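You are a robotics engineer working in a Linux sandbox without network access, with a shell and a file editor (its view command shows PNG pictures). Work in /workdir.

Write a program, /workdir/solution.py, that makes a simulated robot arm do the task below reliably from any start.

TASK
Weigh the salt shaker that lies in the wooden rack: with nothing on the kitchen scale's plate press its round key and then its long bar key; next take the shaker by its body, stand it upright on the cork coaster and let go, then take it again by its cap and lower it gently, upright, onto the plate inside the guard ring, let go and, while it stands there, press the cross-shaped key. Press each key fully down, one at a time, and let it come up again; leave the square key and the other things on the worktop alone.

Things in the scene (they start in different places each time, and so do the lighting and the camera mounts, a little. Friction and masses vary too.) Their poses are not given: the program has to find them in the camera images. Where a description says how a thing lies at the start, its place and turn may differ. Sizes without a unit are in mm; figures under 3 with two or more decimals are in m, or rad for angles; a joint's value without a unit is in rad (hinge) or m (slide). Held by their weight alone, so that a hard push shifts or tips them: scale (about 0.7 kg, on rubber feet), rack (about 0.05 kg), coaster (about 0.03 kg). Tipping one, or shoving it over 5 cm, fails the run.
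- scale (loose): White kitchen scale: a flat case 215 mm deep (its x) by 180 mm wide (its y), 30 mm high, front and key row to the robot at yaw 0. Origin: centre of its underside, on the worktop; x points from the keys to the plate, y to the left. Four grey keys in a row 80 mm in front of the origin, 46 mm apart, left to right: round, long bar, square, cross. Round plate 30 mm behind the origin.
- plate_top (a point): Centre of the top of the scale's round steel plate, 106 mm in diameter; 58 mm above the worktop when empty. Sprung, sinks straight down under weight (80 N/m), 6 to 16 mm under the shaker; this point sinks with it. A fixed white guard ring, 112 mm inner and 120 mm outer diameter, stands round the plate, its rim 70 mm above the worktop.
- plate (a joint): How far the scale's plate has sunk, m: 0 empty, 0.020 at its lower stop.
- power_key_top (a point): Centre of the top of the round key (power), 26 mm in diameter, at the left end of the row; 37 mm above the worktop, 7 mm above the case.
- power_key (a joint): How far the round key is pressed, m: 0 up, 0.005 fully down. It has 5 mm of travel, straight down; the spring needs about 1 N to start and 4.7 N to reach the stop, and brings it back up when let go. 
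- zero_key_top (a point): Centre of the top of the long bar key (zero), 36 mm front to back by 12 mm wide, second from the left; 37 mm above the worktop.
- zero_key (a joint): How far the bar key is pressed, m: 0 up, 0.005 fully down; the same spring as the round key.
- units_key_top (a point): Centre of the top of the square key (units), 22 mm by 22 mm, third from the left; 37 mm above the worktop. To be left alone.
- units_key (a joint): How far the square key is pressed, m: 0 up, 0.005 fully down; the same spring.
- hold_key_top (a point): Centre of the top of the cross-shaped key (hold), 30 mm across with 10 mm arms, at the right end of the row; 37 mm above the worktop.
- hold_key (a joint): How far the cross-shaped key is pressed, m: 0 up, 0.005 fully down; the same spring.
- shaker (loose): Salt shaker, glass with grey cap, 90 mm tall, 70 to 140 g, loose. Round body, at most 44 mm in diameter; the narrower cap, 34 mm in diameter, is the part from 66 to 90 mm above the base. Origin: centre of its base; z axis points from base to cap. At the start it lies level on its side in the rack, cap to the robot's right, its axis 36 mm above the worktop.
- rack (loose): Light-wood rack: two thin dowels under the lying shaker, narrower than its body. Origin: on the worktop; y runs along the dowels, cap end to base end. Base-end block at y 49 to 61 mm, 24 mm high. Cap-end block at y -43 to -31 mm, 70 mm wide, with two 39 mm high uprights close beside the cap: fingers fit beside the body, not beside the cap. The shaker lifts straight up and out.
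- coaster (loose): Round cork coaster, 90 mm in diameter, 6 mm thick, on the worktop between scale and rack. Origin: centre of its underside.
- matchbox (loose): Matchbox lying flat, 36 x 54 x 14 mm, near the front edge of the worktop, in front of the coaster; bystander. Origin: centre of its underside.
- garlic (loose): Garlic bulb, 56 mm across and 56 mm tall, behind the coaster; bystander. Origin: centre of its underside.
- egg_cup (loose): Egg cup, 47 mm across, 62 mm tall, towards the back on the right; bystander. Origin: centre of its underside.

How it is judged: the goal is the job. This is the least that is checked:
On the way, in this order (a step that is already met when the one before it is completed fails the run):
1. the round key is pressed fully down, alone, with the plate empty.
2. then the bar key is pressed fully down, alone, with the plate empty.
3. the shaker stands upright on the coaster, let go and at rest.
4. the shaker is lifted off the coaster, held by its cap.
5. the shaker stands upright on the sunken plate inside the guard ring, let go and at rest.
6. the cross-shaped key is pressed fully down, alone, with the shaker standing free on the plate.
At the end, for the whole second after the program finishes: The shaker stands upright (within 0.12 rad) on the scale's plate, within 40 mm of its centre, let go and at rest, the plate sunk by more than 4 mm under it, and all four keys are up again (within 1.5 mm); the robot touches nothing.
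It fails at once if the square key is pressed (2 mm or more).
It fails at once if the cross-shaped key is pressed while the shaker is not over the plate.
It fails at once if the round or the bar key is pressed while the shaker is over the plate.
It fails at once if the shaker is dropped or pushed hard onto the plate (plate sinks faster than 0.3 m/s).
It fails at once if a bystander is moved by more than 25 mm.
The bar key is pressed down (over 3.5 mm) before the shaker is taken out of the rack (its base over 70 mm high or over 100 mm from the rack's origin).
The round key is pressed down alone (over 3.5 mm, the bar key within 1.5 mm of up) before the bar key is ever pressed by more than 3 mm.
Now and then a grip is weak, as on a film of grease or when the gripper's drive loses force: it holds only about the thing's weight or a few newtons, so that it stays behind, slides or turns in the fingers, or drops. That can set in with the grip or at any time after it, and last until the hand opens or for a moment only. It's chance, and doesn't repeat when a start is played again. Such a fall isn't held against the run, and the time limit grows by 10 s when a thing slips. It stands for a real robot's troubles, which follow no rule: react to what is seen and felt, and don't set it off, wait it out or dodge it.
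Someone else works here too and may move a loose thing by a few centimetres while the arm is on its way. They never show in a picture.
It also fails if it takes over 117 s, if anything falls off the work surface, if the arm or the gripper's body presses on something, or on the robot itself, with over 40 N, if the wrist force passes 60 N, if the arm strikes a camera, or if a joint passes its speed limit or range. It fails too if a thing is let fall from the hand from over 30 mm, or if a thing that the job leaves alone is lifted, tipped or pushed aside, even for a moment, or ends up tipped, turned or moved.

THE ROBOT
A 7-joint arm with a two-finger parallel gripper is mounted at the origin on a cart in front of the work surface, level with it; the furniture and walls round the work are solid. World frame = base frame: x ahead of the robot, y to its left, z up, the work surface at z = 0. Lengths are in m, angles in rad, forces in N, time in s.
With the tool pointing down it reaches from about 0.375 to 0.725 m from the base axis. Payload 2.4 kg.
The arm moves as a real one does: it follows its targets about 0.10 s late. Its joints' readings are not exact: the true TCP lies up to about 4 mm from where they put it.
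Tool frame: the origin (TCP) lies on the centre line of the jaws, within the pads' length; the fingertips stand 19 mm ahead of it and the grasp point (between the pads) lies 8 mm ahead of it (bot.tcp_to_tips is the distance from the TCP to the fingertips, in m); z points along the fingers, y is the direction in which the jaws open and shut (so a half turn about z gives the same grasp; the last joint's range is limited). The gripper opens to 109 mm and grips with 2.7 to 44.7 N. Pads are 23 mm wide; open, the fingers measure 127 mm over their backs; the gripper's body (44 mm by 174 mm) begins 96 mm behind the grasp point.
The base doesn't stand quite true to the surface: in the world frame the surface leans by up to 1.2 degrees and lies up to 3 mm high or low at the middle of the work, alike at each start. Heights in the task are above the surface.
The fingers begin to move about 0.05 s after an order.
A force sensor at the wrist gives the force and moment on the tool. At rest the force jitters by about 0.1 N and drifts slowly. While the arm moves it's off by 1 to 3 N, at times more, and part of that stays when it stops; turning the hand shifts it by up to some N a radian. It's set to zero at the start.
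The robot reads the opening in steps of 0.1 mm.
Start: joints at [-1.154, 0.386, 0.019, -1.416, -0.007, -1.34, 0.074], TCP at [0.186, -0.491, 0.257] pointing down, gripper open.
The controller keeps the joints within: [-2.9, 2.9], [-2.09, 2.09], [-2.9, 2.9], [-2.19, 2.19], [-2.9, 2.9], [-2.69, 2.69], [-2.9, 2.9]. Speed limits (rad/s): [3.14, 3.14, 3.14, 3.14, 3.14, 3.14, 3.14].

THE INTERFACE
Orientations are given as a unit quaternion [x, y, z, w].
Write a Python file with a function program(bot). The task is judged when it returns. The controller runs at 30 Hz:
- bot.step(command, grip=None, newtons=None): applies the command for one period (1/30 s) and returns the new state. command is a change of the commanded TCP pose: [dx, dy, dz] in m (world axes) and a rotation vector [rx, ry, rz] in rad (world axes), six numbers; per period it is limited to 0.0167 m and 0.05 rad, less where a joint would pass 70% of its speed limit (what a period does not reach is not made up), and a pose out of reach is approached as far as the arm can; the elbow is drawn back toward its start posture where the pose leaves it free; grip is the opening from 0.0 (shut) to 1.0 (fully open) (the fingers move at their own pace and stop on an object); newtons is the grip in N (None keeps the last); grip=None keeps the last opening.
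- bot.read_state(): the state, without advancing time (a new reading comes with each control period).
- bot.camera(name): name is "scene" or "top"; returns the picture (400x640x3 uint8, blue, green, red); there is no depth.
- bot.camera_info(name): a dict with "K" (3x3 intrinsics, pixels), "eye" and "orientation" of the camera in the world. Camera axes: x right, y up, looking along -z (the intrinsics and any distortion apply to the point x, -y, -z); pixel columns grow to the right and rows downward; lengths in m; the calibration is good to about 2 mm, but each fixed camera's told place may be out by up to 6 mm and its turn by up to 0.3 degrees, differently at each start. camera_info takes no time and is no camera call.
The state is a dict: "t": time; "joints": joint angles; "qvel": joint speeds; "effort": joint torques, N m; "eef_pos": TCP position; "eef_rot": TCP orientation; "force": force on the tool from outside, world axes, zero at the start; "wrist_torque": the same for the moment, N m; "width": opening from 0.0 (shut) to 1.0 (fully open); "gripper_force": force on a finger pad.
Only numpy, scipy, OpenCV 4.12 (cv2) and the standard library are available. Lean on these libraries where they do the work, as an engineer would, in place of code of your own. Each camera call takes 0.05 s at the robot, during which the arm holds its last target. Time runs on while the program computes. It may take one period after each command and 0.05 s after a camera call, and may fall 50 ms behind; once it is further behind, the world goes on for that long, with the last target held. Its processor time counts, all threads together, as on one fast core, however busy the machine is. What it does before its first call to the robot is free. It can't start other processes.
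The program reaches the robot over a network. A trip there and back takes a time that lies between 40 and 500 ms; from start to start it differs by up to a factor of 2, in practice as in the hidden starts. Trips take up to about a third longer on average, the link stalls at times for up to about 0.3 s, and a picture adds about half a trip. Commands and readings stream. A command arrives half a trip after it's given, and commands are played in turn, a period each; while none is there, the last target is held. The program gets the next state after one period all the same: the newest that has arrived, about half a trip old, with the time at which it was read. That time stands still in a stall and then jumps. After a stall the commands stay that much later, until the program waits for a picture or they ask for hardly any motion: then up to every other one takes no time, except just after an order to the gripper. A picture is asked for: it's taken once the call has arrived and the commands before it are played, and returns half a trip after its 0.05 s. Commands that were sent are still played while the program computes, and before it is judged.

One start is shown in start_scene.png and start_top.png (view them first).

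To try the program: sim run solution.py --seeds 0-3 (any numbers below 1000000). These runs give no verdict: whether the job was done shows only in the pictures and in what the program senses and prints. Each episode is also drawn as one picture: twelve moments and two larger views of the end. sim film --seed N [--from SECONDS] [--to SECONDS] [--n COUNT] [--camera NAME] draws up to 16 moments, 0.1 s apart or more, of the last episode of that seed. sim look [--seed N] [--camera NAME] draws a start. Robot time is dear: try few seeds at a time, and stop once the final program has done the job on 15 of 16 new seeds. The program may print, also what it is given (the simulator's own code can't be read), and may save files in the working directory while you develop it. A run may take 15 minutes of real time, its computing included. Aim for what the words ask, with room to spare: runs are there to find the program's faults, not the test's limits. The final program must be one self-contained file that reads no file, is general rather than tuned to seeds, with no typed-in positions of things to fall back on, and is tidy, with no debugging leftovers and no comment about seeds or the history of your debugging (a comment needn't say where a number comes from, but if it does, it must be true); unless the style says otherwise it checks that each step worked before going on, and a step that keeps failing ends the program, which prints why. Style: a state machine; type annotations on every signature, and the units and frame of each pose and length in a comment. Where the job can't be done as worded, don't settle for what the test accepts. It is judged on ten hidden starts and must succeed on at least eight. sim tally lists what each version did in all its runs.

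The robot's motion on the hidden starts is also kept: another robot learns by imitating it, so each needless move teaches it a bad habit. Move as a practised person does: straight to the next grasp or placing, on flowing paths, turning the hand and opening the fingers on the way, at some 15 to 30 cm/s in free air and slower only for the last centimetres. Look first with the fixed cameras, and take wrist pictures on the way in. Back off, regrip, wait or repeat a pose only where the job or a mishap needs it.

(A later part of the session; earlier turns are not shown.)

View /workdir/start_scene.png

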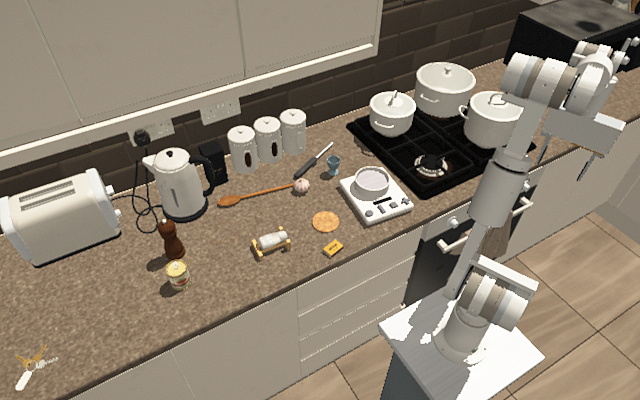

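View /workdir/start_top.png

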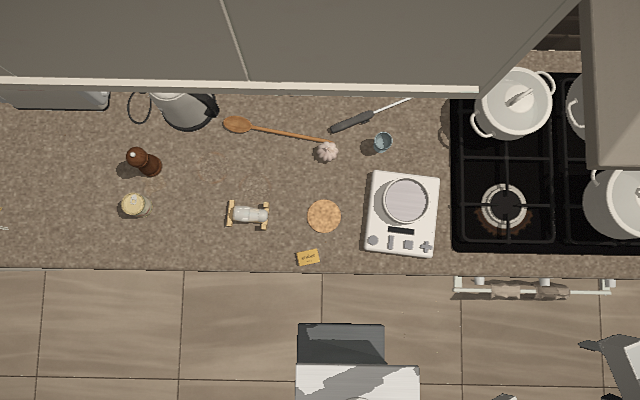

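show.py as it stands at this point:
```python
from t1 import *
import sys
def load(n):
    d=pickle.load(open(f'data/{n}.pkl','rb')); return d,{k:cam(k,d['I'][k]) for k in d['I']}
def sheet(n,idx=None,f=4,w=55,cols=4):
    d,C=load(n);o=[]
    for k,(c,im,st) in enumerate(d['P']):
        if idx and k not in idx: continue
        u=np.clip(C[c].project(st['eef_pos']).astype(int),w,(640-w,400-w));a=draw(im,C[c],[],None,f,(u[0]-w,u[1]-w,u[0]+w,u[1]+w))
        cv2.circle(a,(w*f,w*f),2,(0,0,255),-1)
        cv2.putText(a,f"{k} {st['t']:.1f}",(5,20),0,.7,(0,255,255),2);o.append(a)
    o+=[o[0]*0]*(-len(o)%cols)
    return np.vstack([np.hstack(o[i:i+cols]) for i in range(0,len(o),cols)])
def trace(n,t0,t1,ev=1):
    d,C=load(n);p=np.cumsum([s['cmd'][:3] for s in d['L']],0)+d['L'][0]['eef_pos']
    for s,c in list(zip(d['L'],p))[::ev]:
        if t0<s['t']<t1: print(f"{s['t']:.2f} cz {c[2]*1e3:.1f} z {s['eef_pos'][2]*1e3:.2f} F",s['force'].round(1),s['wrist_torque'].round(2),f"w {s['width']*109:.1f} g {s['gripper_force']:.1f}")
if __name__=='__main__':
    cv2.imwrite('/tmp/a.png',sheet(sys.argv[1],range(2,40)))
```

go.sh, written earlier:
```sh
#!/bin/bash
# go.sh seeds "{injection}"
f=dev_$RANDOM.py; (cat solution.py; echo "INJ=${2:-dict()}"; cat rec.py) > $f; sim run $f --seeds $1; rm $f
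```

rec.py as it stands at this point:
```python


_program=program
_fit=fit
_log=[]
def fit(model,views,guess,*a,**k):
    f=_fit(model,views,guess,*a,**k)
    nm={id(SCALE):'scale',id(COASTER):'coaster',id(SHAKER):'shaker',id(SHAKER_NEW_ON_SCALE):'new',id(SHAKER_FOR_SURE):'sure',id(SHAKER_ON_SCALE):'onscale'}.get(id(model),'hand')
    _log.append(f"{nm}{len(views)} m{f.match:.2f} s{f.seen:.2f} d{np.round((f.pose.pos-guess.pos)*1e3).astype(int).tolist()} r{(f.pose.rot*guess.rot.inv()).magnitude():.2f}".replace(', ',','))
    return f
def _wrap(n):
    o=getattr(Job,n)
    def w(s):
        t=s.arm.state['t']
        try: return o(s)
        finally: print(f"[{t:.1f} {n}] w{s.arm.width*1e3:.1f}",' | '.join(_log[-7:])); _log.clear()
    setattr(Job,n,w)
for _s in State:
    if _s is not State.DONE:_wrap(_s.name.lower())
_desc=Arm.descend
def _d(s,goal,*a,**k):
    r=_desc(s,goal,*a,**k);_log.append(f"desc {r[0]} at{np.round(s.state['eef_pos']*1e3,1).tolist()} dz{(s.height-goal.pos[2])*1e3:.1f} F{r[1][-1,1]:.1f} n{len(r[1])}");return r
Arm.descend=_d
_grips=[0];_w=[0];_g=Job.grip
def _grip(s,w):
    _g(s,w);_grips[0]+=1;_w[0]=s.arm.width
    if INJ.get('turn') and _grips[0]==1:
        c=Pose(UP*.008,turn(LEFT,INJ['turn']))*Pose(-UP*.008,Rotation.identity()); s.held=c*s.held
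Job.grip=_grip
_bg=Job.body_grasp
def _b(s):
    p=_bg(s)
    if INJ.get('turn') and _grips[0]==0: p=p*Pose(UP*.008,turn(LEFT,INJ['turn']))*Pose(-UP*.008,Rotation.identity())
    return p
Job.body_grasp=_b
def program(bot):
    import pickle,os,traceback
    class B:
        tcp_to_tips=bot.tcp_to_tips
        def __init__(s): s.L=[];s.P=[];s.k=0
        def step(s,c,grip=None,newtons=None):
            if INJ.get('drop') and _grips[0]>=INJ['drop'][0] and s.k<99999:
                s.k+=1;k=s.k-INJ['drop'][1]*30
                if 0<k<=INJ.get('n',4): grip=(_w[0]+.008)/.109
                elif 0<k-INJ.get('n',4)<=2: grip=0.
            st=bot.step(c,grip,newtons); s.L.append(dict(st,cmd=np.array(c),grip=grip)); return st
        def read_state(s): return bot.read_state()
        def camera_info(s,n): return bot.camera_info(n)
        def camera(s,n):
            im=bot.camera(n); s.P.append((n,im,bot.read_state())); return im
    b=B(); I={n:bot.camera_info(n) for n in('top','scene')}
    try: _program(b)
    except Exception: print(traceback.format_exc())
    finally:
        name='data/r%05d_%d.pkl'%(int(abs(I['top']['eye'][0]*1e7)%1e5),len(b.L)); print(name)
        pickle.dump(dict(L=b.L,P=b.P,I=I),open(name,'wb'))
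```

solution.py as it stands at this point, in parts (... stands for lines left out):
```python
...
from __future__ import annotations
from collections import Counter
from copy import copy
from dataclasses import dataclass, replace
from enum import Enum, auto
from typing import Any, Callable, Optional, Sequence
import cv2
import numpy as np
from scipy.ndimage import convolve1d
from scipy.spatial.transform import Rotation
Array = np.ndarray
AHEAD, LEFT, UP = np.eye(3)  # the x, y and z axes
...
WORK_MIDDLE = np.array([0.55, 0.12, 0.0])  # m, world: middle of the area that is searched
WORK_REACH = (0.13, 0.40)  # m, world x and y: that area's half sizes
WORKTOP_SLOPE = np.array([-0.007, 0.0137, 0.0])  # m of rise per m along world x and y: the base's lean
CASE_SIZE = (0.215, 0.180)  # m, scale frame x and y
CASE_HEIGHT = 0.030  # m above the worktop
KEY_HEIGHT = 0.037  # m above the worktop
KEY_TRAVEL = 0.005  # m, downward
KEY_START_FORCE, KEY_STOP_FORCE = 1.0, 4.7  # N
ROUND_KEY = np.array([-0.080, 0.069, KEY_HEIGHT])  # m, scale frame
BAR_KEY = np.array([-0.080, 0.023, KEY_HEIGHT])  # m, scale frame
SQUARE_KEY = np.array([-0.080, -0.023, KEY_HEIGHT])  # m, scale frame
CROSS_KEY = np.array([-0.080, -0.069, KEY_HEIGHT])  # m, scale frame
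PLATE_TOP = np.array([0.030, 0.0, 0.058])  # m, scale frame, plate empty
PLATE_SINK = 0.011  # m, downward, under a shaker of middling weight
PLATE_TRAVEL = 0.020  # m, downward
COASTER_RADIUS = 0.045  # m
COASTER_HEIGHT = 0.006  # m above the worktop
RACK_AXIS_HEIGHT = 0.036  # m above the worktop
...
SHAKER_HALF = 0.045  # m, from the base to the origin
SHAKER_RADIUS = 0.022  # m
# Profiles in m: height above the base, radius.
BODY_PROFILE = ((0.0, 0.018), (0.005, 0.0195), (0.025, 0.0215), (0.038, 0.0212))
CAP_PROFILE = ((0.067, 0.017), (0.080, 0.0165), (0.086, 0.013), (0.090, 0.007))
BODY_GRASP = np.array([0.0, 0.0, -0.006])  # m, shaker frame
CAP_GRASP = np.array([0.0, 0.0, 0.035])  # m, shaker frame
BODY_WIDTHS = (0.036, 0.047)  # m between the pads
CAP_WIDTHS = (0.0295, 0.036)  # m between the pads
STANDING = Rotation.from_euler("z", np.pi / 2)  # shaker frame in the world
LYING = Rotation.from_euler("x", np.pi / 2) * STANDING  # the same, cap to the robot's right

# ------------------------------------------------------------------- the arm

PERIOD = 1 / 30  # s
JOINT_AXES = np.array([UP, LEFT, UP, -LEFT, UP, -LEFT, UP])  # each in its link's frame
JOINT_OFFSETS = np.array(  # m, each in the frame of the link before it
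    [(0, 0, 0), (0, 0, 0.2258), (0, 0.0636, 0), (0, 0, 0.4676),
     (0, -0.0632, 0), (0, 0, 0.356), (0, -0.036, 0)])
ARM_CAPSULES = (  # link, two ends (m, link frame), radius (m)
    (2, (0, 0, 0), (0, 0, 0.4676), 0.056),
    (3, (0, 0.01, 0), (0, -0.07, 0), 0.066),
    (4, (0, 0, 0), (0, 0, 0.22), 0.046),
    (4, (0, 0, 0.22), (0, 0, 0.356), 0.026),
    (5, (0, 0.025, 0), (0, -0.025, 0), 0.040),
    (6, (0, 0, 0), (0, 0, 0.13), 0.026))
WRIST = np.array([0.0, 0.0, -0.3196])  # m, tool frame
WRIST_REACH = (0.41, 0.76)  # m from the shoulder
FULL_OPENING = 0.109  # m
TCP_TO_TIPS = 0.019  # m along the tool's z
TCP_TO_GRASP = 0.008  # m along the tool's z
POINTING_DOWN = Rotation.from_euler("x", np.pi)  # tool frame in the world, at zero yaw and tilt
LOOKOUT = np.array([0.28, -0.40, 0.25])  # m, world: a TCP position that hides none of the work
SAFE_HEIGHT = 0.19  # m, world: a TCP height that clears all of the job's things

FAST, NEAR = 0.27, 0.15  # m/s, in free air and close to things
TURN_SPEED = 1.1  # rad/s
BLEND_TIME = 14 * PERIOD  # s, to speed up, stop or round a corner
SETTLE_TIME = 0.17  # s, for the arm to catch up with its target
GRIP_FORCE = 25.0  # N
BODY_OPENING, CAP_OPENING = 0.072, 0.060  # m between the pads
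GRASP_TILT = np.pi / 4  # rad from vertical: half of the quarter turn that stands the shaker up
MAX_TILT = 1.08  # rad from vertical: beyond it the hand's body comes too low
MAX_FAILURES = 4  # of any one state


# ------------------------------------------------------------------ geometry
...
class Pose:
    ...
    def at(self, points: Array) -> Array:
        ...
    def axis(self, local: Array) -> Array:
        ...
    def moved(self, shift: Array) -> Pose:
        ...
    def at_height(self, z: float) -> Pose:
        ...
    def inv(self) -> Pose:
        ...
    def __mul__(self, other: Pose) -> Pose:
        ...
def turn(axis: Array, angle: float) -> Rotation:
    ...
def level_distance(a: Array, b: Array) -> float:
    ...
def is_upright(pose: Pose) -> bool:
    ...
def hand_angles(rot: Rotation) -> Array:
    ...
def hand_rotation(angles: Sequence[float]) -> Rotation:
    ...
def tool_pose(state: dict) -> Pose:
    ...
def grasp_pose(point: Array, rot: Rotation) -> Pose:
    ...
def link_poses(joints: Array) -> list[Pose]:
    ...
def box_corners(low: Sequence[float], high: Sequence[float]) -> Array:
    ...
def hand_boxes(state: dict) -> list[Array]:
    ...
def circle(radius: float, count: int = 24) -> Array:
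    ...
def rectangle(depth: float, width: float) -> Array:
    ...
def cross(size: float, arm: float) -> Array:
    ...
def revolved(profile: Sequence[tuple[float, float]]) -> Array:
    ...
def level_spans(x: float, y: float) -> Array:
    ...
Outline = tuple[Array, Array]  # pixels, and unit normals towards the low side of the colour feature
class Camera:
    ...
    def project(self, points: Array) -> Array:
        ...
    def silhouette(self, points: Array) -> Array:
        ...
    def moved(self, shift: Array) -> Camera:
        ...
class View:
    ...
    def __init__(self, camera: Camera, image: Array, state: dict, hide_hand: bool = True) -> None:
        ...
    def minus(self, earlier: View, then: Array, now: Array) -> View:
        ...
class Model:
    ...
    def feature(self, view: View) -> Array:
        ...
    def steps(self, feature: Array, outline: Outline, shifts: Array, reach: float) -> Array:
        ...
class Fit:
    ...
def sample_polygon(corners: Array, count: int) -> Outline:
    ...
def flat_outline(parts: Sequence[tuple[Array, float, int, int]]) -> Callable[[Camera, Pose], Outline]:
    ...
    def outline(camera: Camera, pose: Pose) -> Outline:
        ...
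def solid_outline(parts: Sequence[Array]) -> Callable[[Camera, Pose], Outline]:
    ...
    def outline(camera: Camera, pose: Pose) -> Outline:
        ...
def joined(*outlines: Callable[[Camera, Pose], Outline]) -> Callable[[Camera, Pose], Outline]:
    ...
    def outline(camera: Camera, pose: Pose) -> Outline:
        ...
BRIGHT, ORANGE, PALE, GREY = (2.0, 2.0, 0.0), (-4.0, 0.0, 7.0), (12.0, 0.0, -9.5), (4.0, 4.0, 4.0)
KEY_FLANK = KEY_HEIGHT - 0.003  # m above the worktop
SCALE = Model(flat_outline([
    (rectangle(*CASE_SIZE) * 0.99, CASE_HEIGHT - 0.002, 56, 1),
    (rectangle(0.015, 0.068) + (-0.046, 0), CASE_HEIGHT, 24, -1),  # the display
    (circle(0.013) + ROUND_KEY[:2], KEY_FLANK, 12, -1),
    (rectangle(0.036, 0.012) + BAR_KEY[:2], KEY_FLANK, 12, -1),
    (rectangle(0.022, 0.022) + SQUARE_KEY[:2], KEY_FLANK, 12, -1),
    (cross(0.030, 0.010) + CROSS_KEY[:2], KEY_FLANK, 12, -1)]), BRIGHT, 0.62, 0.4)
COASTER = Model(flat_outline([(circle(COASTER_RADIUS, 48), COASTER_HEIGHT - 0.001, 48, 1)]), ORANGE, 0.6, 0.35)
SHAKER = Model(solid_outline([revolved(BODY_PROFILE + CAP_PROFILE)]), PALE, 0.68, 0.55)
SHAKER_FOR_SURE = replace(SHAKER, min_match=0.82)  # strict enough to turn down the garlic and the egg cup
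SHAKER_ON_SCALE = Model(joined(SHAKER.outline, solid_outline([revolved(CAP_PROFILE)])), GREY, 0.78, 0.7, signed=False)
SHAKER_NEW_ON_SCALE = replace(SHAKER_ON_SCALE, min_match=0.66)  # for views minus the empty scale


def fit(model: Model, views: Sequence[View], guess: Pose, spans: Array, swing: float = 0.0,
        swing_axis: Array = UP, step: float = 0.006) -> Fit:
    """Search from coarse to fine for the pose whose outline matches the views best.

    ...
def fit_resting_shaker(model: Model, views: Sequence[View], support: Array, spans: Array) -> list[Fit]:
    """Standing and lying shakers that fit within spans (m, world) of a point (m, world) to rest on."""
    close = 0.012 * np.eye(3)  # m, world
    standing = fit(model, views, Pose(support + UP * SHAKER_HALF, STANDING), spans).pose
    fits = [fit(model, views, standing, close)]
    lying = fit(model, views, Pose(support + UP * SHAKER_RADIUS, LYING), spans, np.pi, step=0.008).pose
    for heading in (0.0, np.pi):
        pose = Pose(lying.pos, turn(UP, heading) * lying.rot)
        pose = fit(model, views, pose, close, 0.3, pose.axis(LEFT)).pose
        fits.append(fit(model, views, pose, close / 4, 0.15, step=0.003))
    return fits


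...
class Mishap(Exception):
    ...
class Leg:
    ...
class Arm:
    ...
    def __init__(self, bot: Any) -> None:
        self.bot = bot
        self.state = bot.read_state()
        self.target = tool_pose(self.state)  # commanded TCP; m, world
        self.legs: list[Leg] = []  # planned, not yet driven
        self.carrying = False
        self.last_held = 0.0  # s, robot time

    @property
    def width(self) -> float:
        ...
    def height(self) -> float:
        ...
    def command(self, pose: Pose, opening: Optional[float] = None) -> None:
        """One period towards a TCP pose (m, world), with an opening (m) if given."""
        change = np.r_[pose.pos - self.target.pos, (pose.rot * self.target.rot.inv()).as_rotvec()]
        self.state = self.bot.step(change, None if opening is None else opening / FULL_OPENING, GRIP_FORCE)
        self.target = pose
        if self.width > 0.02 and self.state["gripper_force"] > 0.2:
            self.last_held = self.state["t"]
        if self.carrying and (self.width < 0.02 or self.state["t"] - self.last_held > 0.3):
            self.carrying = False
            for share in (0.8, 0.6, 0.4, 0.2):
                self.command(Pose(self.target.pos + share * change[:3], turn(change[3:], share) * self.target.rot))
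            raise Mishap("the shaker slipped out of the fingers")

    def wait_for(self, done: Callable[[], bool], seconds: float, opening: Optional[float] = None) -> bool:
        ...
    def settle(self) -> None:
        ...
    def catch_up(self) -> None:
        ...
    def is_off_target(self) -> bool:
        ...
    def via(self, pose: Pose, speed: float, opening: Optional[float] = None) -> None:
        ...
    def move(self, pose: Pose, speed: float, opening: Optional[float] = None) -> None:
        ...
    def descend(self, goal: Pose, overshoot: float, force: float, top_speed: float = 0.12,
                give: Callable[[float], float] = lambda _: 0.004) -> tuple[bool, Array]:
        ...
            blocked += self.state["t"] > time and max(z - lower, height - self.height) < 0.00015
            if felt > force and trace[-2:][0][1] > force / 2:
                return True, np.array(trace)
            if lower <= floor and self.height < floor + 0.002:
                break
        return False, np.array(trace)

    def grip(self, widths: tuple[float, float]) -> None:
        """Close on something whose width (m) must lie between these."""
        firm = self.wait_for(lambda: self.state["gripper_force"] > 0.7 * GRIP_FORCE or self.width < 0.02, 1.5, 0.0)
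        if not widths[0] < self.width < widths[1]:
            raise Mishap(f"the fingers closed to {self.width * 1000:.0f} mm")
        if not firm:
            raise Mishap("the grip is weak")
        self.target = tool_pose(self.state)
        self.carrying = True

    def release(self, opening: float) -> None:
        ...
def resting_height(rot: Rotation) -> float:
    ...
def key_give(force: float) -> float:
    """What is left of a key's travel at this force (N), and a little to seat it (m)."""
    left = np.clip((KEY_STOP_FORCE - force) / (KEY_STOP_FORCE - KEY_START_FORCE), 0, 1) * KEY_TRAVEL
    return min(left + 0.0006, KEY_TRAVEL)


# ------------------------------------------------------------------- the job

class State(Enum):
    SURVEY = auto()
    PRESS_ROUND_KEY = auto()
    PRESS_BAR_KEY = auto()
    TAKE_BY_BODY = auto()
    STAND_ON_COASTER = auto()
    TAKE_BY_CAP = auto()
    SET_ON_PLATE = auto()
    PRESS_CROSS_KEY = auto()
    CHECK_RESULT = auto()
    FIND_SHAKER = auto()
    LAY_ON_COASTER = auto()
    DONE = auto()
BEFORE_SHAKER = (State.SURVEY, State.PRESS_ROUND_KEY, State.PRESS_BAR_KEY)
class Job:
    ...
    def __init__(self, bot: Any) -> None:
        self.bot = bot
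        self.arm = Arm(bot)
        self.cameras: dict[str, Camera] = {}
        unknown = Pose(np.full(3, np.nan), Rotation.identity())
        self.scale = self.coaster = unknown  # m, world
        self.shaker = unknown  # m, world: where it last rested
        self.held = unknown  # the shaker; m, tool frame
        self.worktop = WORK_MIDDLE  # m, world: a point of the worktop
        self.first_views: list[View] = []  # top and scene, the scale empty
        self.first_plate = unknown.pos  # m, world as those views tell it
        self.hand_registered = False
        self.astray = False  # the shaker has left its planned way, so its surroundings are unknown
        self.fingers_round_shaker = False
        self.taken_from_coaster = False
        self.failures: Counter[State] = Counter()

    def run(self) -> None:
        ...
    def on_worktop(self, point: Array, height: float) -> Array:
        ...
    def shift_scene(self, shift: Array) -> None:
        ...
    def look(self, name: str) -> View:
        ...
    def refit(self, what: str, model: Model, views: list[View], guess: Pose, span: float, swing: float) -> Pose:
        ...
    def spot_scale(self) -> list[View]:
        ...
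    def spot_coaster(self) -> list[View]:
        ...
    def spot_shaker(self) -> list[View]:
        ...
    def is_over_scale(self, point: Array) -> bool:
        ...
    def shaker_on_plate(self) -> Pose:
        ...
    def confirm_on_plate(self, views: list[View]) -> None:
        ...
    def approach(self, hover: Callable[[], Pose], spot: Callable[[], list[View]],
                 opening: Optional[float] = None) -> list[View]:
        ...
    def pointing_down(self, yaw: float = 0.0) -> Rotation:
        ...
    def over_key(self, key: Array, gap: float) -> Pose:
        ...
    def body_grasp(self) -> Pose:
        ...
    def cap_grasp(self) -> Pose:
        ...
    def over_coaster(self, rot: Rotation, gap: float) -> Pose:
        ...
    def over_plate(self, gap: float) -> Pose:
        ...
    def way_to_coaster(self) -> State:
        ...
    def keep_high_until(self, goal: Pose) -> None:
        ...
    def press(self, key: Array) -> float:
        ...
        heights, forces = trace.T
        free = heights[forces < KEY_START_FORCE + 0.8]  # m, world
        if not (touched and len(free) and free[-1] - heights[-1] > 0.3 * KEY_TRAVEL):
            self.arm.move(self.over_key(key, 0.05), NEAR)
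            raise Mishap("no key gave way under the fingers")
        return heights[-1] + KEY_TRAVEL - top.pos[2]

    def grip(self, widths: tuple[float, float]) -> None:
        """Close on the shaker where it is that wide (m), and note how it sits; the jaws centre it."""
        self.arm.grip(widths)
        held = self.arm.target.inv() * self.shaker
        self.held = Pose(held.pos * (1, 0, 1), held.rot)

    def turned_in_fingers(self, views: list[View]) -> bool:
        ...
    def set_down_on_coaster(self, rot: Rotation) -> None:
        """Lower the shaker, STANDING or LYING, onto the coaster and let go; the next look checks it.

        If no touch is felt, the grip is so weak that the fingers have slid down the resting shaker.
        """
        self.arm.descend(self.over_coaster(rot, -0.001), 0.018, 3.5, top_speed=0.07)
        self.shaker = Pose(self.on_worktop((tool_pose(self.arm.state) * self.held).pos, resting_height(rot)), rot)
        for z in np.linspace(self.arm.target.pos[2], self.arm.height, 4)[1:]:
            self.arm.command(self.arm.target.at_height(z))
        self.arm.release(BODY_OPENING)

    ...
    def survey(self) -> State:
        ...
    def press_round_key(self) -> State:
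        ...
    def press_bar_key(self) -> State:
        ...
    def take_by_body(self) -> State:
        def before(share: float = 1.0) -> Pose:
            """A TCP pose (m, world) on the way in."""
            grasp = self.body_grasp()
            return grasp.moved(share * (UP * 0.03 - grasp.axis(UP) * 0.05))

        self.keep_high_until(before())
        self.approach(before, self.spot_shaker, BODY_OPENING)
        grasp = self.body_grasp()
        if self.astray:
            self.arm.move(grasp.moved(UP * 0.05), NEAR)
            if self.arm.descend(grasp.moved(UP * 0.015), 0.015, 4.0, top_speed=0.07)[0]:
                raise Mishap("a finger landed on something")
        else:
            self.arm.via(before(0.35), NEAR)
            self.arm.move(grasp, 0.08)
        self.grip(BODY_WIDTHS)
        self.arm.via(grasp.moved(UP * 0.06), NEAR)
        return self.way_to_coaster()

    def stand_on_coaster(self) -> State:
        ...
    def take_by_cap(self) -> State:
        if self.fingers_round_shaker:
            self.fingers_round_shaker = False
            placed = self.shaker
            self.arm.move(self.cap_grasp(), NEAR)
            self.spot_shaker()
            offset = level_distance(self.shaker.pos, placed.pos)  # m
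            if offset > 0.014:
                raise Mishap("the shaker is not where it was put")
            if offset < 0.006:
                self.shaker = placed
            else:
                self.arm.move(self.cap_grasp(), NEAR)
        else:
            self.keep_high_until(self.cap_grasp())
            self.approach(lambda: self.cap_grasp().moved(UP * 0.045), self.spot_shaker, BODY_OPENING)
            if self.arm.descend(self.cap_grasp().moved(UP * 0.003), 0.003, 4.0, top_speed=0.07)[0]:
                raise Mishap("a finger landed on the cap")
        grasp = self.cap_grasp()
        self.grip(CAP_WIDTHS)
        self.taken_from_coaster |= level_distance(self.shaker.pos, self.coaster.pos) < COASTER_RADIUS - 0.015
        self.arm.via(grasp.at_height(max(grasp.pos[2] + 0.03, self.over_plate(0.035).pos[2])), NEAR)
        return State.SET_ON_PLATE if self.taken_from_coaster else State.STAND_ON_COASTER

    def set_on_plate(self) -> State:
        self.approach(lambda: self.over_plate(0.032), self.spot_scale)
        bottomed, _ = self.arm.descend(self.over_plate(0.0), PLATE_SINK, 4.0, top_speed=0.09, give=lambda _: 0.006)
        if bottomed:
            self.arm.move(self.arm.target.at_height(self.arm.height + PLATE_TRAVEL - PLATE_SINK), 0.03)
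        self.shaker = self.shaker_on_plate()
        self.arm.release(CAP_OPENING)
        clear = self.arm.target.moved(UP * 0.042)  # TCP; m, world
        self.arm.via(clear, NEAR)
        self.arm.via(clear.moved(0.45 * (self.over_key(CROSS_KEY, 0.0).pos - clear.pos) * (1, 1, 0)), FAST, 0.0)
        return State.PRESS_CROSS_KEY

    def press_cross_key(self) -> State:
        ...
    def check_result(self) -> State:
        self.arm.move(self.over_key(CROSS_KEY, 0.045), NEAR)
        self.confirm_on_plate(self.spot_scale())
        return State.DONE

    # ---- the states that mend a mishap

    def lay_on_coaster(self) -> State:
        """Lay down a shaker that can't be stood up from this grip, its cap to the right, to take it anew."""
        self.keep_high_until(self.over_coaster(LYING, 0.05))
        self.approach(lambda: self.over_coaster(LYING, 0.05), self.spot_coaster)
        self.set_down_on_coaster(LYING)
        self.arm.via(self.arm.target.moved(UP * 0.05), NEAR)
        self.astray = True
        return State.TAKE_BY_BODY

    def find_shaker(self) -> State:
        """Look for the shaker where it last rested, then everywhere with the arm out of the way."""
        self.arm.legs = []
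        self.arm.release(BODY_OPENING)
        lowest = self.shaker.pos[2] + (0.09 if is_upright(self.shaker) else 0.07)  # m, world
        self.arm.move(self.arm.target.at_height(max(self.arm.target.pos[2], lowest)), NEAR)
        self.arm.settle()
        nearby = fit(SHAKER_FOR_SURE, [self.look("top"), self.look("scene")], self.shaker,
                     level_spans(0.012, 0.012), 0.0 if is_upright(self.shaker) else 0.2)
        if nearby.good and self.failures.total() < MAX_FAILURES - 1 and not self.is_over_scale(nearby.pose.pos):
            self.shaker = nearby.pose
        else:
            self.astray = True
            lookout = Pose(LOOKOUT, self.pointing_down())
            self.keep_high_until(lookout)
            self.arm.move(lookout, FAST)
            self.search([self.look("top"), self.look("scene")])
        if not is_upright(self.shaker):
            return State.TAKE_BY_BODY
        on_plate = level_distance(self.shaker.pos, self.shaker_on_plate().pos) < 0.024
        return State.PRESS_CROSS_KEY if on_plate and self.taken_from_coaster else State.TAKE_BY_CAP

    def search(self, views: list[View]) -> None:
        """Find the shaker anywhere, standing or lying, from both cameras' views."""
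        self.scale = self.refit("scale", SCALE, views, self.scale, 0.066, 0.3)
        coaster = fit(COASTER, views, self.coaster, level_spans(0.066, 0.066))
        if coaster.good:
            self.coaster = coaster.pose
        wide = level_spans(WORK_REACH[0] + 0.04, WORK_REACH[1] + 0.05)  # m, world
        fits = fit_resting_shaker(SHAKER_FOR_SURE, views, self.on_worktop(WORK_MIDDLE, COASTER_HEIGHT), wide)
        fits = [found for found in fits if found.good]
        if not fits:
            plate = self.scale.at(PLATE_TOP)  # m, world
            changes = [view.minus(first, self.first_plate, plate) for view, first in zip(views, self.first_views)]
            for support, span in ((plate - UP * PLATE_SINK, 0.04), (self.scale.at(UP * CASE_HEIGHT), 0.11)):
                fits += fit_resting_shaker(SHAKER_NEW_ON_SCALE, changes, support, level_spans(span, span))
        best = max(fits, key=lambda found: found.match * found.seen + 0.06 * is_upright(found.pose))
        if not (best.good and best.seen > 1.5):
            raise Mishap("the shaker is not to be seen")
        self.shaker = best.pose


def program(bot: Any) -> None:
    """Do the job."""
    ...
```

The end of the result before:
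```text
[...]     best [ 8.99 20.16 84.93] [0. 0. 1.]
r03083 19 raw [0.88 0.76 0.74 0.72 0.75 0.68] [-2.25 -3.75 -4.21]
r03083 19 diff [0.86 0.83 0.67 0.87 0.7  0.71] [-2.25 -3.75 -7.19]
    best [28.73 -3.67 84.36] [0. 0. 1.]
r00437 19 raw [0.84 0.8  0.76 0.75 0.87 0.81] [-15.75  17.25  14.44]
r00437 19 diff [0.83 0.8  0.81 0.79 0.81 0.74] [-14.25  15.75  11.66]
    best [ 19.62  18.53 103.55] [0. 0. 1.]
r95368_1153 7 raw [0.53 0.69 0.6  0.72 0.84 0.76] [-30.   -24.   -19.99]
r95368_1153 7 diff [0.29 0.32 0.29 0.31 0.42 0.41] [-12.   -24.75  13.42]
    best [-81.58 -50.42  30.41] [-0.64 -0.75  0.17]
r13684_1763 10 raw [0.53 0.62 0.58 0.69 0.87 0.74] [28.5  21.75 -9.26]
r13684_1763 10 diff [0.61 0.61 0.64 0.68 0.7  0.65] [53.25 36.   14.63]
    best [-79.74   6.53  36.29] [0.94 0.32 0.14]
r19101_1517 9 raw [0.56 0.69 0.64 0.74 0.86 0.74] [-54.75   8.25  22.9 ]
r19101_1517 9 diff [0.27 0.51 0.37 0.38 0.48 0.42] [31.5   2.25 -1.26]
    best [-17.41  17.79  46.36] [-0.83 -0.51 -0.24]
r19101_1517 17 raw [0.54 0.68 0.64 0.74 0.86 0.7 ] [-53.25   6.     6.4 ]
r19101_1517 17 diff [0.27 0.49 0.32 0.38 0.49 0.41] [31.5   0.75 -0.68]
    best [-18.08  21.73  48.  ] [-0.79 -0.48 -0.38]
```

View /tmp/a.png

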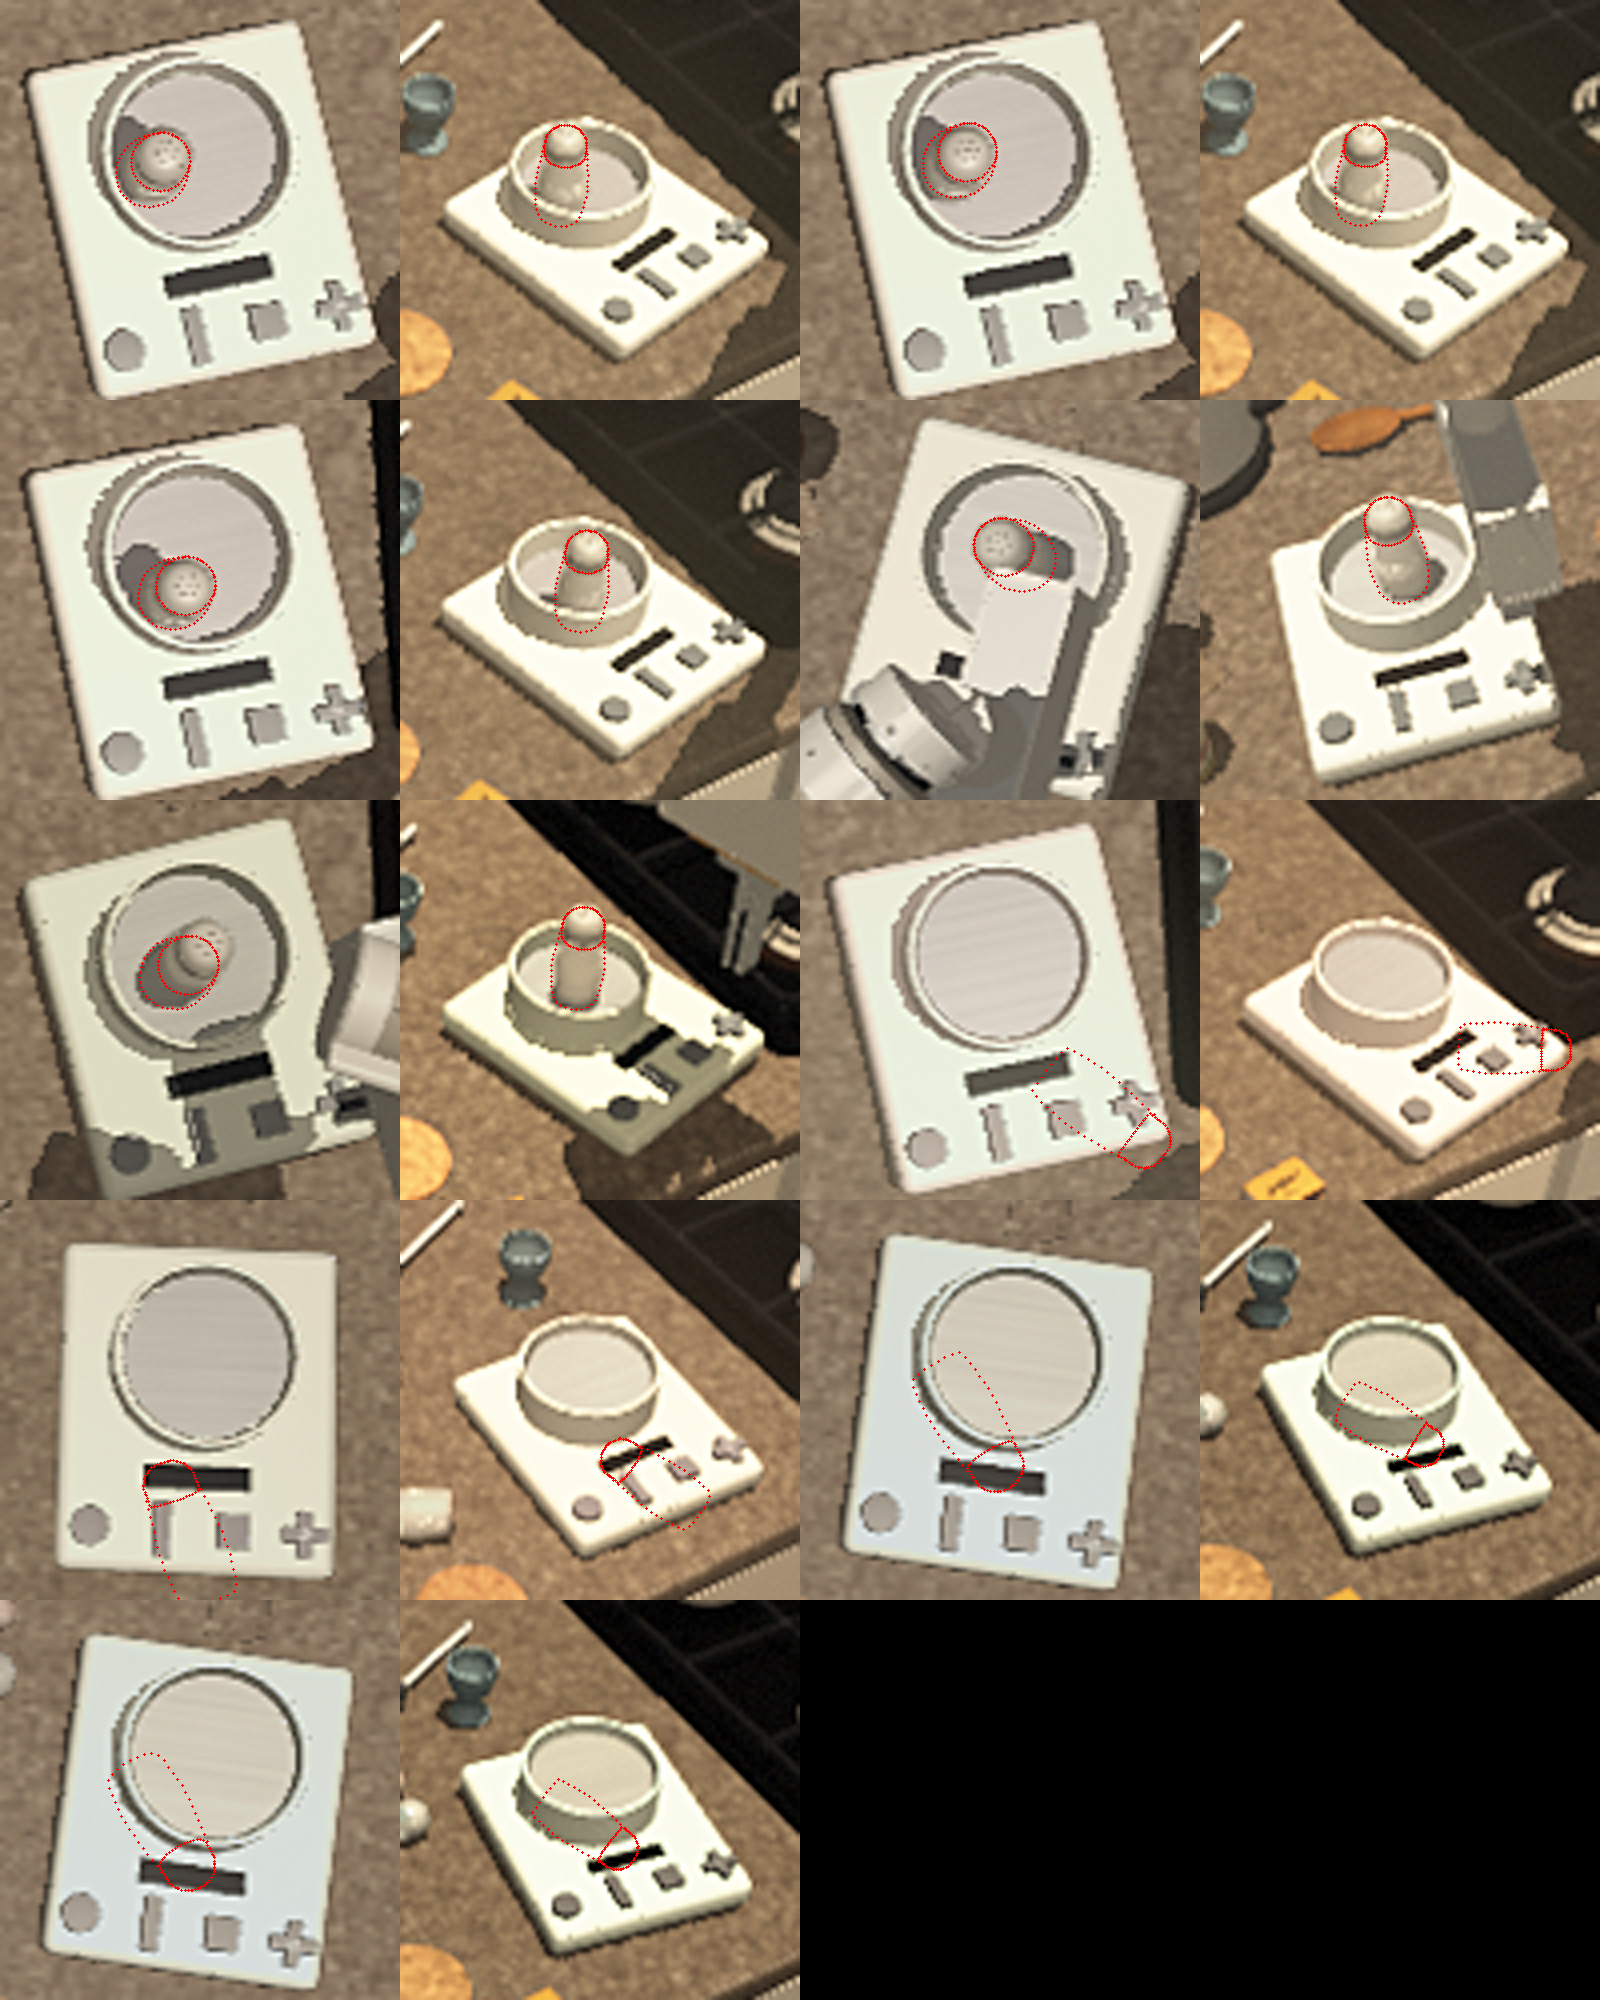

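```bash
cd /workdir; python3 - <<'E'
from show import *
d,C=load('r19101_1517')
o=[]
for k in (9,10,17,18):
    c,im,st=d['P'][k];u=C[c].project(np.array([.66,.08,.03])).astype(int);o.append(draw(im,C[c],[],None,5,(u[0]-44,u[1]-44,u[0]+44,u[1]+44)))
cv2.imwrite('/tmp/a.png',np.hstack(o))
E
sim tally | tail -4
```

View /tmp/a.png

```text
version 16, dev_25246.py: 1 runs, on seeds 14; peak wrist force 14 N, highest fall 22 mm, largest shift of a thing to be left alone 4 mm
version 17, dev_3218.py: 1 runs, on seeds 19; peak wrist force 15 N, highest fall 37 mm, largest shift of a thing to be left alone 14 mm
version 18, dev_30369.py: 1 runs, on seeds 18; peak wrist force 28 N, highest fall 44 mm, largest shift of a thing to be left alone 2 mm
The program as it stands hasn't run.
```

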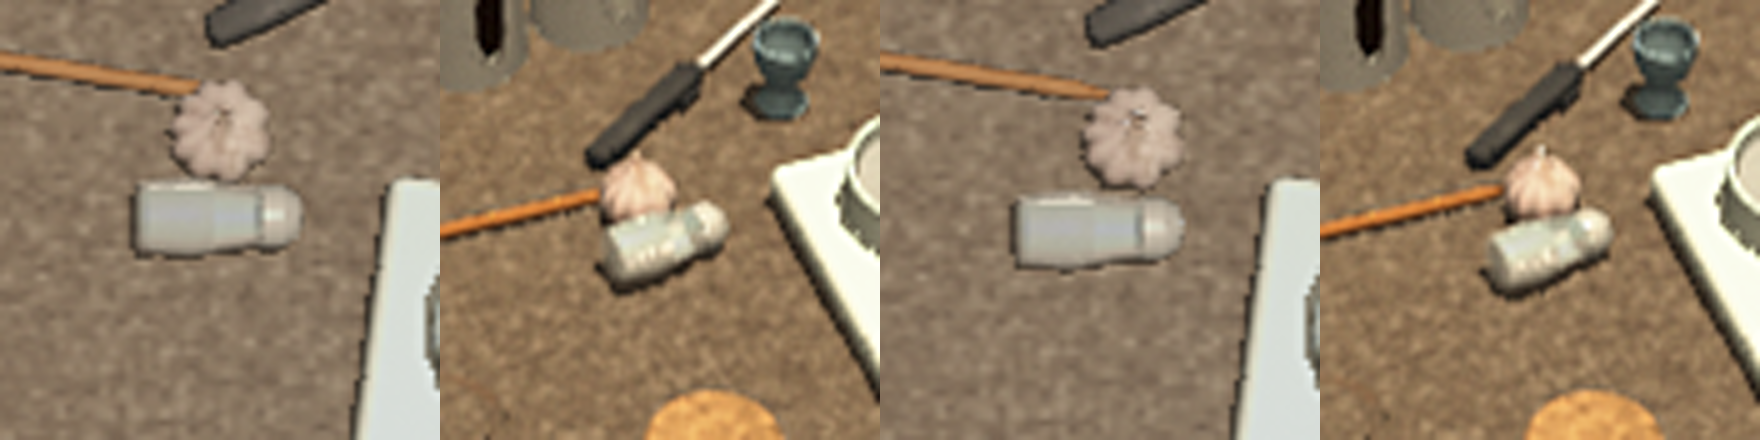

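```bash
cd /workdir; python3 - <<'E'
s=open('solution.py').read()
def rep(a,b):
    global s
    assert s.count(a)==1,(a,s.count(a)); s=s.replace(a,b)
def cut(a,b,new=''):
    global s
    i=s.index(a);j=s.index(b,i);s=s[:i]+new+s[j:]
rep("min_match=0.82","min_match=0.86");rep("min_match=0.66","min_match=0.75")
rep("CAP_WIDTHS = (0.0295, 0.036)  # m between the pads\n","CAP_WIDTHS = (0.0295, 0.036)  # m between the pads\nEND_TO_END_WIDTHS = (0.080, 0.095)  # m between the pads\n")
rep("BODY_OPENING, CAP_OPENING = 0.072, 0.060  # m between the pads","WIDE_OPENING, NARROW_OPENING = 0.072, 0.060  # m between the pads")
s=s.replace("BODY_OPENING","WIDE_OPENING").replace("CAP_OPENING","NARROW_OPENING")
rep("""        self.carrying = False
        clear =""","""        self.carrying = False
        if self.width > opening + 0.005:
            opening = FULL_OPENING
        clear =""")
rep("""        self.fingers_round_shaker = False
        self.taken""","""        self.hemmed_in = False  # no room for a finger beside the lying shaker
        self.fingers_round_shaker = False
        self.taken""")
rep("    LAY_ON_COASTER = auto()\n","    TAKE_BY_ENDS = auto()\n    LAY_ON_COASTER = auto()\n")
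cut("        self.approach(before, self.spot_shaker","        self.grip(BODY_WIDTHS)",'''        self.approach(before, self.spot_shaker, NARROW_OPENING if self.astray else WIDE_OPENING)
        grasp = self.body_grasp()
        if self.astray:
            self.arm.move(grasp.moved(UP * 0.05), NEAR)
            self.hemmed_in = not self.feel_down_to(grasp, 0.015)
            if self.hemmed_in:
                raise Mishap("a finger landed on something beside the shaker")
        else:
            self.arm.via(before(0.35), NEAR)
            self.arm.move(grasp, 0.08)
''')
rep("""            if self.arm.descend(self.cap_grasp().moved(UP * 0.003), 0.003, 4.0, top_speed=0.07)[0]:""","""            if not self.feel_down_to(self.cap_grasp(), 0.003):""")
rep('''    def grip(self, widths: tuple[float, float]) -> None:
        """Close on the shaker''','''    def feel_down_to(self, grasp: Pose, creep: float) -> bool:
        """Go down to a TCP pose (m, world), the last stretch (m) at a creep; False if something is in the way."""
        return not self.arm.descend(grasp.moved(UP * creep), creep, 4.0, top_speed=0.07)[0]

    def grip(self, widths: tuple[float, float]) -> None:
        """Close on the shaker''')
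cut("    def lay_on_coaster(","        self.arm.via(self.arm.target.moved(UP * 0.05), NEAR)",'''    def take_by_ends(self) -> State:
        """Lift a shaker that has rolled up against something by its base and the top of its cap."""
        def grasp(gap: float = 0.0) -> Pose:
            """TCP pose (m, world), a gap (m) above the grasp."""
            axis = self.shaker.axis(UP)
            yaw = (np.arctan2(axis[0], -axis[1]) + np.pi / 2) % np.pi - np.pi / 2  # rad
            return grasp_pose(self.shaker.pos + UP * (gap + 0.002), hand_rotation((yaw, 0, 0)))

        self.hemmed_in = False
        self.keep_high_until(grasp(0.06))
        self.approach(lambda: grasp(0.06), self.spot_shaker, FULL_OPENING)
        if not self.feel_down_to(grasp(), 0.015):
            raise Mishap("a finger landed on something at the shaker's end")
        self.grip(END_TO_END_WIDTHS)
        self.arm.via(grasp(0.06), NEAR)
        return State.LAY_ON_COASTER

    def lay_on_coaster(self) -> State:
        """Lay down a shaker that can't be stood up from this grip; cap to the right if the wrist turns so far."""
        lying = LYING if abs(hand_angles(self.over_coaster(LYING, 0.0).rot)[0]) < 2.4 else turn(UP, np.pi) * LYING
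        self.keep_high_until(self.over_coaster(lying, 0.05))
        self.approach(lambda: self.over_coaster(lying, 0.05), self.spot_coaster)
        self.set_down_on_coaster(lying)
''')
rep("""        if not is_upright(self.shaker):
            return State.TAKE_BY_BODY
""","""        if not is_upright(self.shaker):
            return State.TAKE_BY_ENDS if self.hemmed_in else State.TAKE_BY_BODY
""")
rep("""    close = 0.012 * np.eye(3)  # m, world
    standing = fit(model, views, Pose(support + UP * SHAKER_HALF, STANDING), spans).pose
    fits = [fit(model, views, standing, close)]
""","""    close = 0.012 * np.eye(3)  # m, world
    fits = [fit(model, views, Pose(support + UP * SHAKER_HALF, STANDING), spans)]
""")
rep("self.on_worktop(WORK_MIDDLE, COASTER_HEIGHT), wide)","self.on_worktop(WORK_MIDDLE, COASTER_HEIGHT / 2), wide)")
rep("((plate - UP * PLATE_SINK, 0.04), (self.scale.at(UP * CASE_HEIGHT), 0.11))","((plate - UP * PLATE_SINK, 0.036), (self.scale.at(UP * CASE_HEIGHT), 0.08))")
rep("""        self.shaker = best.pose
""","""        self.shaker = best.pose
        if is_upright(best.pose) and not self.is_over_scale(best.pose.pos):
            on_coaster = level_distance(best.pose.pos, self.coaster.pos) < COASTER_RADIUS
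            self.shaker = Pose(self.on_worktop(best.pose.pos, SHAKER_HALF + on_coaster * COASTER_HEIGHT), STANDING)
""")
open('solution.py','w').write(s)
r=open('rec.py').read()
r=r.replace("Job.body_grasp=_b","""Job.body_grasp=_b
_se=Job.search
def _s2(s,v):
    _se(s,v)
    if INJ.pop('hem',0): s.hemmed_in=True
Job.search=_s2""")
open('rec.py','w').write(r)
E
./go.sh 19 "dict(drop=(2,1.25),hem=1)" > /tmp/o1 & ./go.sh 14 "dict(drop=(2,1.45))" >/tmp/o2 & ./go.sh 20 "dict(drop=(1,0.7))" >/tmp/o3; wait;  cat /tmp/o[123] | grep -v -e survey -e press_round -e press_bar | cut -c1-330
```

```text
seed 19: ran (71.43 s, 1.28 s of it while the program computed)
  peaks (forces smoothed over 0.04 s; joint_speed as a share of its limit): {'wrist_N': 19.85, 'joint_speed': 0.72}
  printed:
    [9.4 take_by_body] w41.3 hand1 m0.92 s0.91 d[-3,6,0] r0.00 | shaker1 m0.93 s1.00 d[0,0,0] r0.00
    [14.0 stand_on_coaster] w50.3 coaster1 m0.92 s0.62 d[1,0,0] r0.00 | shaker1 m1.00 s0.52 d[0,-1,0] r0.00 | desc True at[503.1, 133.5, 51.7] dz-0.3 F5.5 n49
    [19.1 take_by_cap] w32.3 sure1 m0.98 s0.58 d[0,-2,0] r0.00
    [21.6 set_on_plate] w0.5 scale1 m0.89 s1.00 d[1,0,0] r0.00
    24.1 s, SET_ON_PLATE: the shaker slipped out of the fingers
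    [24.1 find_shaker] w72.0 coaster2 m0.96 s2.00 d[-1,0,0] r0.00 | sure2 m0.65 s2.00 d[109,-25,-1] r0.00 | sure2 m0.91 s2.00 d[104,-46,-1] r0.13 | sure2 m0.97 s2.00 d[4,0,-7] r0.04 | sure2 m0.97 s2.00 d[0,0,0] r0.03 | sure2 m0.76 s2.00 d[2,5,-5] r0.16 | sure2 m0.86 s2.00 d[3,-1,-2] r0.15
    [29.4 take_by_ends] w89.1 shaker1 m0.67 s0.17 d[-49,-61,-1] r0.11 | shaker2 m0.99 s0.96 d[-1,0,0] r0.08 | desc False at[656.9, 74.3, 28.8] dz-13.3 F0.2 n89
    [38.3 lay_on_coaster] w97.0 coaster1 m0.93 s0.10 d[1,0,0] r0.00 | coaster2 m0.79 s0.96 d[0,0,0] r0.00 | desc True at[502.4, 132.9, 34.6] dz-2.8 F5.5 n63
    [44.6 take_by_body] w41.1 shaker1 m0.97 s1.00 d[0,-1,0] r0.07 | desc False at[503.7, 132.6, 31.3] dz-13.1 F-0.2 n95
    [52.0 stand_on_coaster] w50.2 coaster1 m0.92 s0.65 d[1,0,0] r0.00 | shaker1 m1.00 s0.56 d[0,-2,0] r0.08 | desc True at[503.5, 135.7, 49.0] dz-1.3 F5.0 n53
    [57.4 take_by_cap] w32.8 sure1 m0.98 s0.58 d[0,-1,0] r0.00
    [59.9 set_on_plate] w36.8 scale1 m0.88 s1.00 d[0,0,0] r0.00 | desc False at[595.8, -91.7, 133.0] dz-9.4 F0.4 n57
    [64.7 press_cross_key] w0.5 scale1 m0.88 s0.98 d[0,1,0] r0.01 | onscale1 m0.94 s1.00 d[3,-2,0] r0.00 | desc True at[476.5, -141.3, 48.2] dz-7.9 F8.9 n56
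    [68.7 check_result] w0.5 scale1 m0.89 s0.97 d[0,-1,0] r0.00 | onscale1 m0.93 s1.00 d[3,-1,0] r0.00
    Done after 69.9 s: the shaker stands on the plate, the cross key was pressed.
    data/r19101_1741.pkl
seed 19 drawn, picture: /workdir/pics/film_30_19.png
1 run
seed 14: ran (37.33 s, 1.32 s of it while the program computed)
  peaks (forces smoothed over 0.04 s; joint_speed as a share of its limit): {'wrist_N': 14.25, 'joint_speed': 0.31}
  printed:
    [9.0 take_by_body] w41.4 hand1 m0.91 s0.93 d[-2,7,0] r0.00 | shaker1 m0.99 s1.00 d[0,0,0] r0.01
    [13.6 stand_on_coaster] w45.5 coaster1 m0.96 s0.67 d[0,0,0] r0.00 | shaker1 m1.00 s0.48 d[0,-4,0] r0.04 | desc True at[532.8, 119.0, 50.1] dz-1.0 F4.3 n49
    [18.7 take_by_cap] w32.3 sure1 m0.98 s0.58 d[0,-1,0] r0.00
    [21.1 set_on_plate] w0.5 scale1 m0.84 s1.00 d[1,0,0] r0.00
    23.6 s, SET_ON_PLATE: the shaker slipped out of the fingers
    [23.6 find_shaker] w72.0 new2 m0.59 s2.00 d[-1,2,2] r0.06 | new2 m0.82 s2.00 d[25,28,0] r0.00 | new2 m0.68 s2.00 d[27,-1,0] r2.93 | new2 m0.75 s2.00 d[-4,2,11] r0.50 | new2 m0.73 s2.00 d[0,-1,-2] r0.01 | new2 m0.60 s2.00 d[-14,5,17] r0.16 | new2 m0.58 s2.00 d[-3,5,6] r0.09
    [28.9 press_cross_key] w0.5 scale1 m0.79 s1.00 d[0,0,0] r0.01 | onscale1 m0.86 s1.00 d[-14,31,1] r0.00 | desc True at[482.1, -182.5, 47.6] dz-8.0 F9.4 n62
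    [34.5 check_result] w0.5 scale1 m0.80 s0.99 d[0,0,0] r0.00 | onscale1 m0.85 s1.00 d[-14,31,1] r0.00
    Done after 35.8 s: the shaker stands on the plate, the cross key was pressed.
    data/r63813_841.pkl
seed 14 drawn, picture: /workdir/pics/film_28_14.png
1 run
seed 20: ran (84.47 s, 1.38 s of it while the program computed)
  peaks (forces smoothed over 0.04 s; joint_speed as a share of its limit): {'wrist_N': 16.17, 'joint_speed': 0.64}; upsets: ['scale was moved 26 mm at 2.9 s']
  printed:
    [10.0 take_by_body] w41.4 hand1 m0.89 s0.92 d[-1,-5,0] r0.00 | shaker1 m0.99 s1.00 d[0,0,0] r0.00
    [14.6 stand_on_coaster] w9.2 
    16.1 s, STAND_ON_COASTER: the shaker slipped out of the fingers
    [16.1 find_shaker] w72.0 coaster2 m0.97 s2.00 d[0,0,0] r0.00 | sure2 m0.57 s2.00 d[143,-37,-2] r0.00 | sure2 m0.81 s2.00 d[38,206,3] r2.72 | sure2 m0.88 s2.00 d[-4,0,7] r0.09 | sure2 m0.87 s2.00 d[0,0,1] r0.06 | sure2 m0.99 s2.00 d[-5,-4,14] r0.08 | sure2 m0.99 s2.00 d[0,0,0] r0.03
    [22.8 take_by_body] w59.9 shaker1 m0.97 s0.83 d[0,1,0] r0.03 | desc True at[582.9, 324.2, 47.6] dz-10.0 F4.9 n82
    31.1 s, TAKE_BY_BODY: a finger landed on something beside the shaker
    [31.1 find_shaker] w72.0 sure2 m0.99 s1.25 d[1,-1,0] r0.03
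    [33.4 take_by_ends] w89.1 shaker1 m0.99 s0.27 d[3,1,0] r0.05 | shaker2 m1.00 s1.17 d[2,-1,0] r0.04 | desc False at[586.8, 321.7, 53.3] dz-13.2 F0.1 n90
    [40.3 lay_on_coaster] w95.0 coaster1 m0.45 s0.25 d[-28,-51,-1] r0.00 | coaster2 m0.85 s1.00 d[-1,0,0] r0.00 | desc True at[541.6, 128.7, 41.2] dz3.7 F3.7 n42
    [45.8 take_by_body] w41.2 shaker1 m1.00 s1.00 d[4,-5,0] r0.06 | desc False at[546.4, 123.9, 31.0] dz-13.2 F0.2 n84
    [52.7 stand_on_coaster] w45.2 coaster1 m0.96 s0.62 d[1,0,0] r0.00 | shaker1 m1.00 s0.52 d[0,-4,0] r0.10 | desc True at[542.3, 132.7, 50.0] dz-0.1 F4.8 n46
    [57.6 take_by_cap] w32.7 sure1 m0.99 s0.60 d[-1,1,0] r0.00
    [60.1 set_on_plate] w0.8 
    60.9 s, SET_ON_PLATE: the shaker slipped out of the fingers
    [60.9 find_shaker] w72.0 coaster2 m0.91 s2.00 d[-1,0,0] r0.00 | sure2 m0.99 s2.00 d[-8,9,0] r0.00 | sure2 m0.58 s2.00 d[-21,-272,-4] r1.52 | sure2 m0.58 s2.00 d[0,-1,-2] r0.01 | sure2 m0.58 s2.00 d[0,0,-1] r0.01 | sure2 m0.51 s2.00 d[6,-2,-6] r0.45 | sure2 m0.53 s2.00 d[-1,2,4] r0.09
    [66.7 take_by_cap] w32.8 sure1 m0.99 s0.83 d[1,-1,0] r0.00 | desc False at[542.6, 128.6, 96.5] dz-1.1 F0.1 n50
    [73.2 set_on_plate] w38.6 scale1 m0.82 s0.99 d[-1,-1,0] r0.02 | desc False at[585.2, -83.2, 133.2] dz-9.5 F1.0 n56
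    [77.8 press_cross_key] w0.5 scale1 m0.76 s0.98 d[0,0,0] r0.00 | onscale1 m0.93 s1.00 d[3,-1,0] r0.00 | desc True at[473.9, -149.8, 48.2] dz-8.1 F7.3 n55
    [81.7 check_result] w0.5 scale1 m0.75 s0.98 d[0,0,0] r0.00 | onscale1 m0.94 s1.00 d[3,-1,0] r0.00
    Done after 83.0 s: the shaker stands on the plate, the cross key was pressed.
    data/r68965_2064.pkl
seed 20 drawn, picture: /workdir/pics/film_29_20.png
1 run
```

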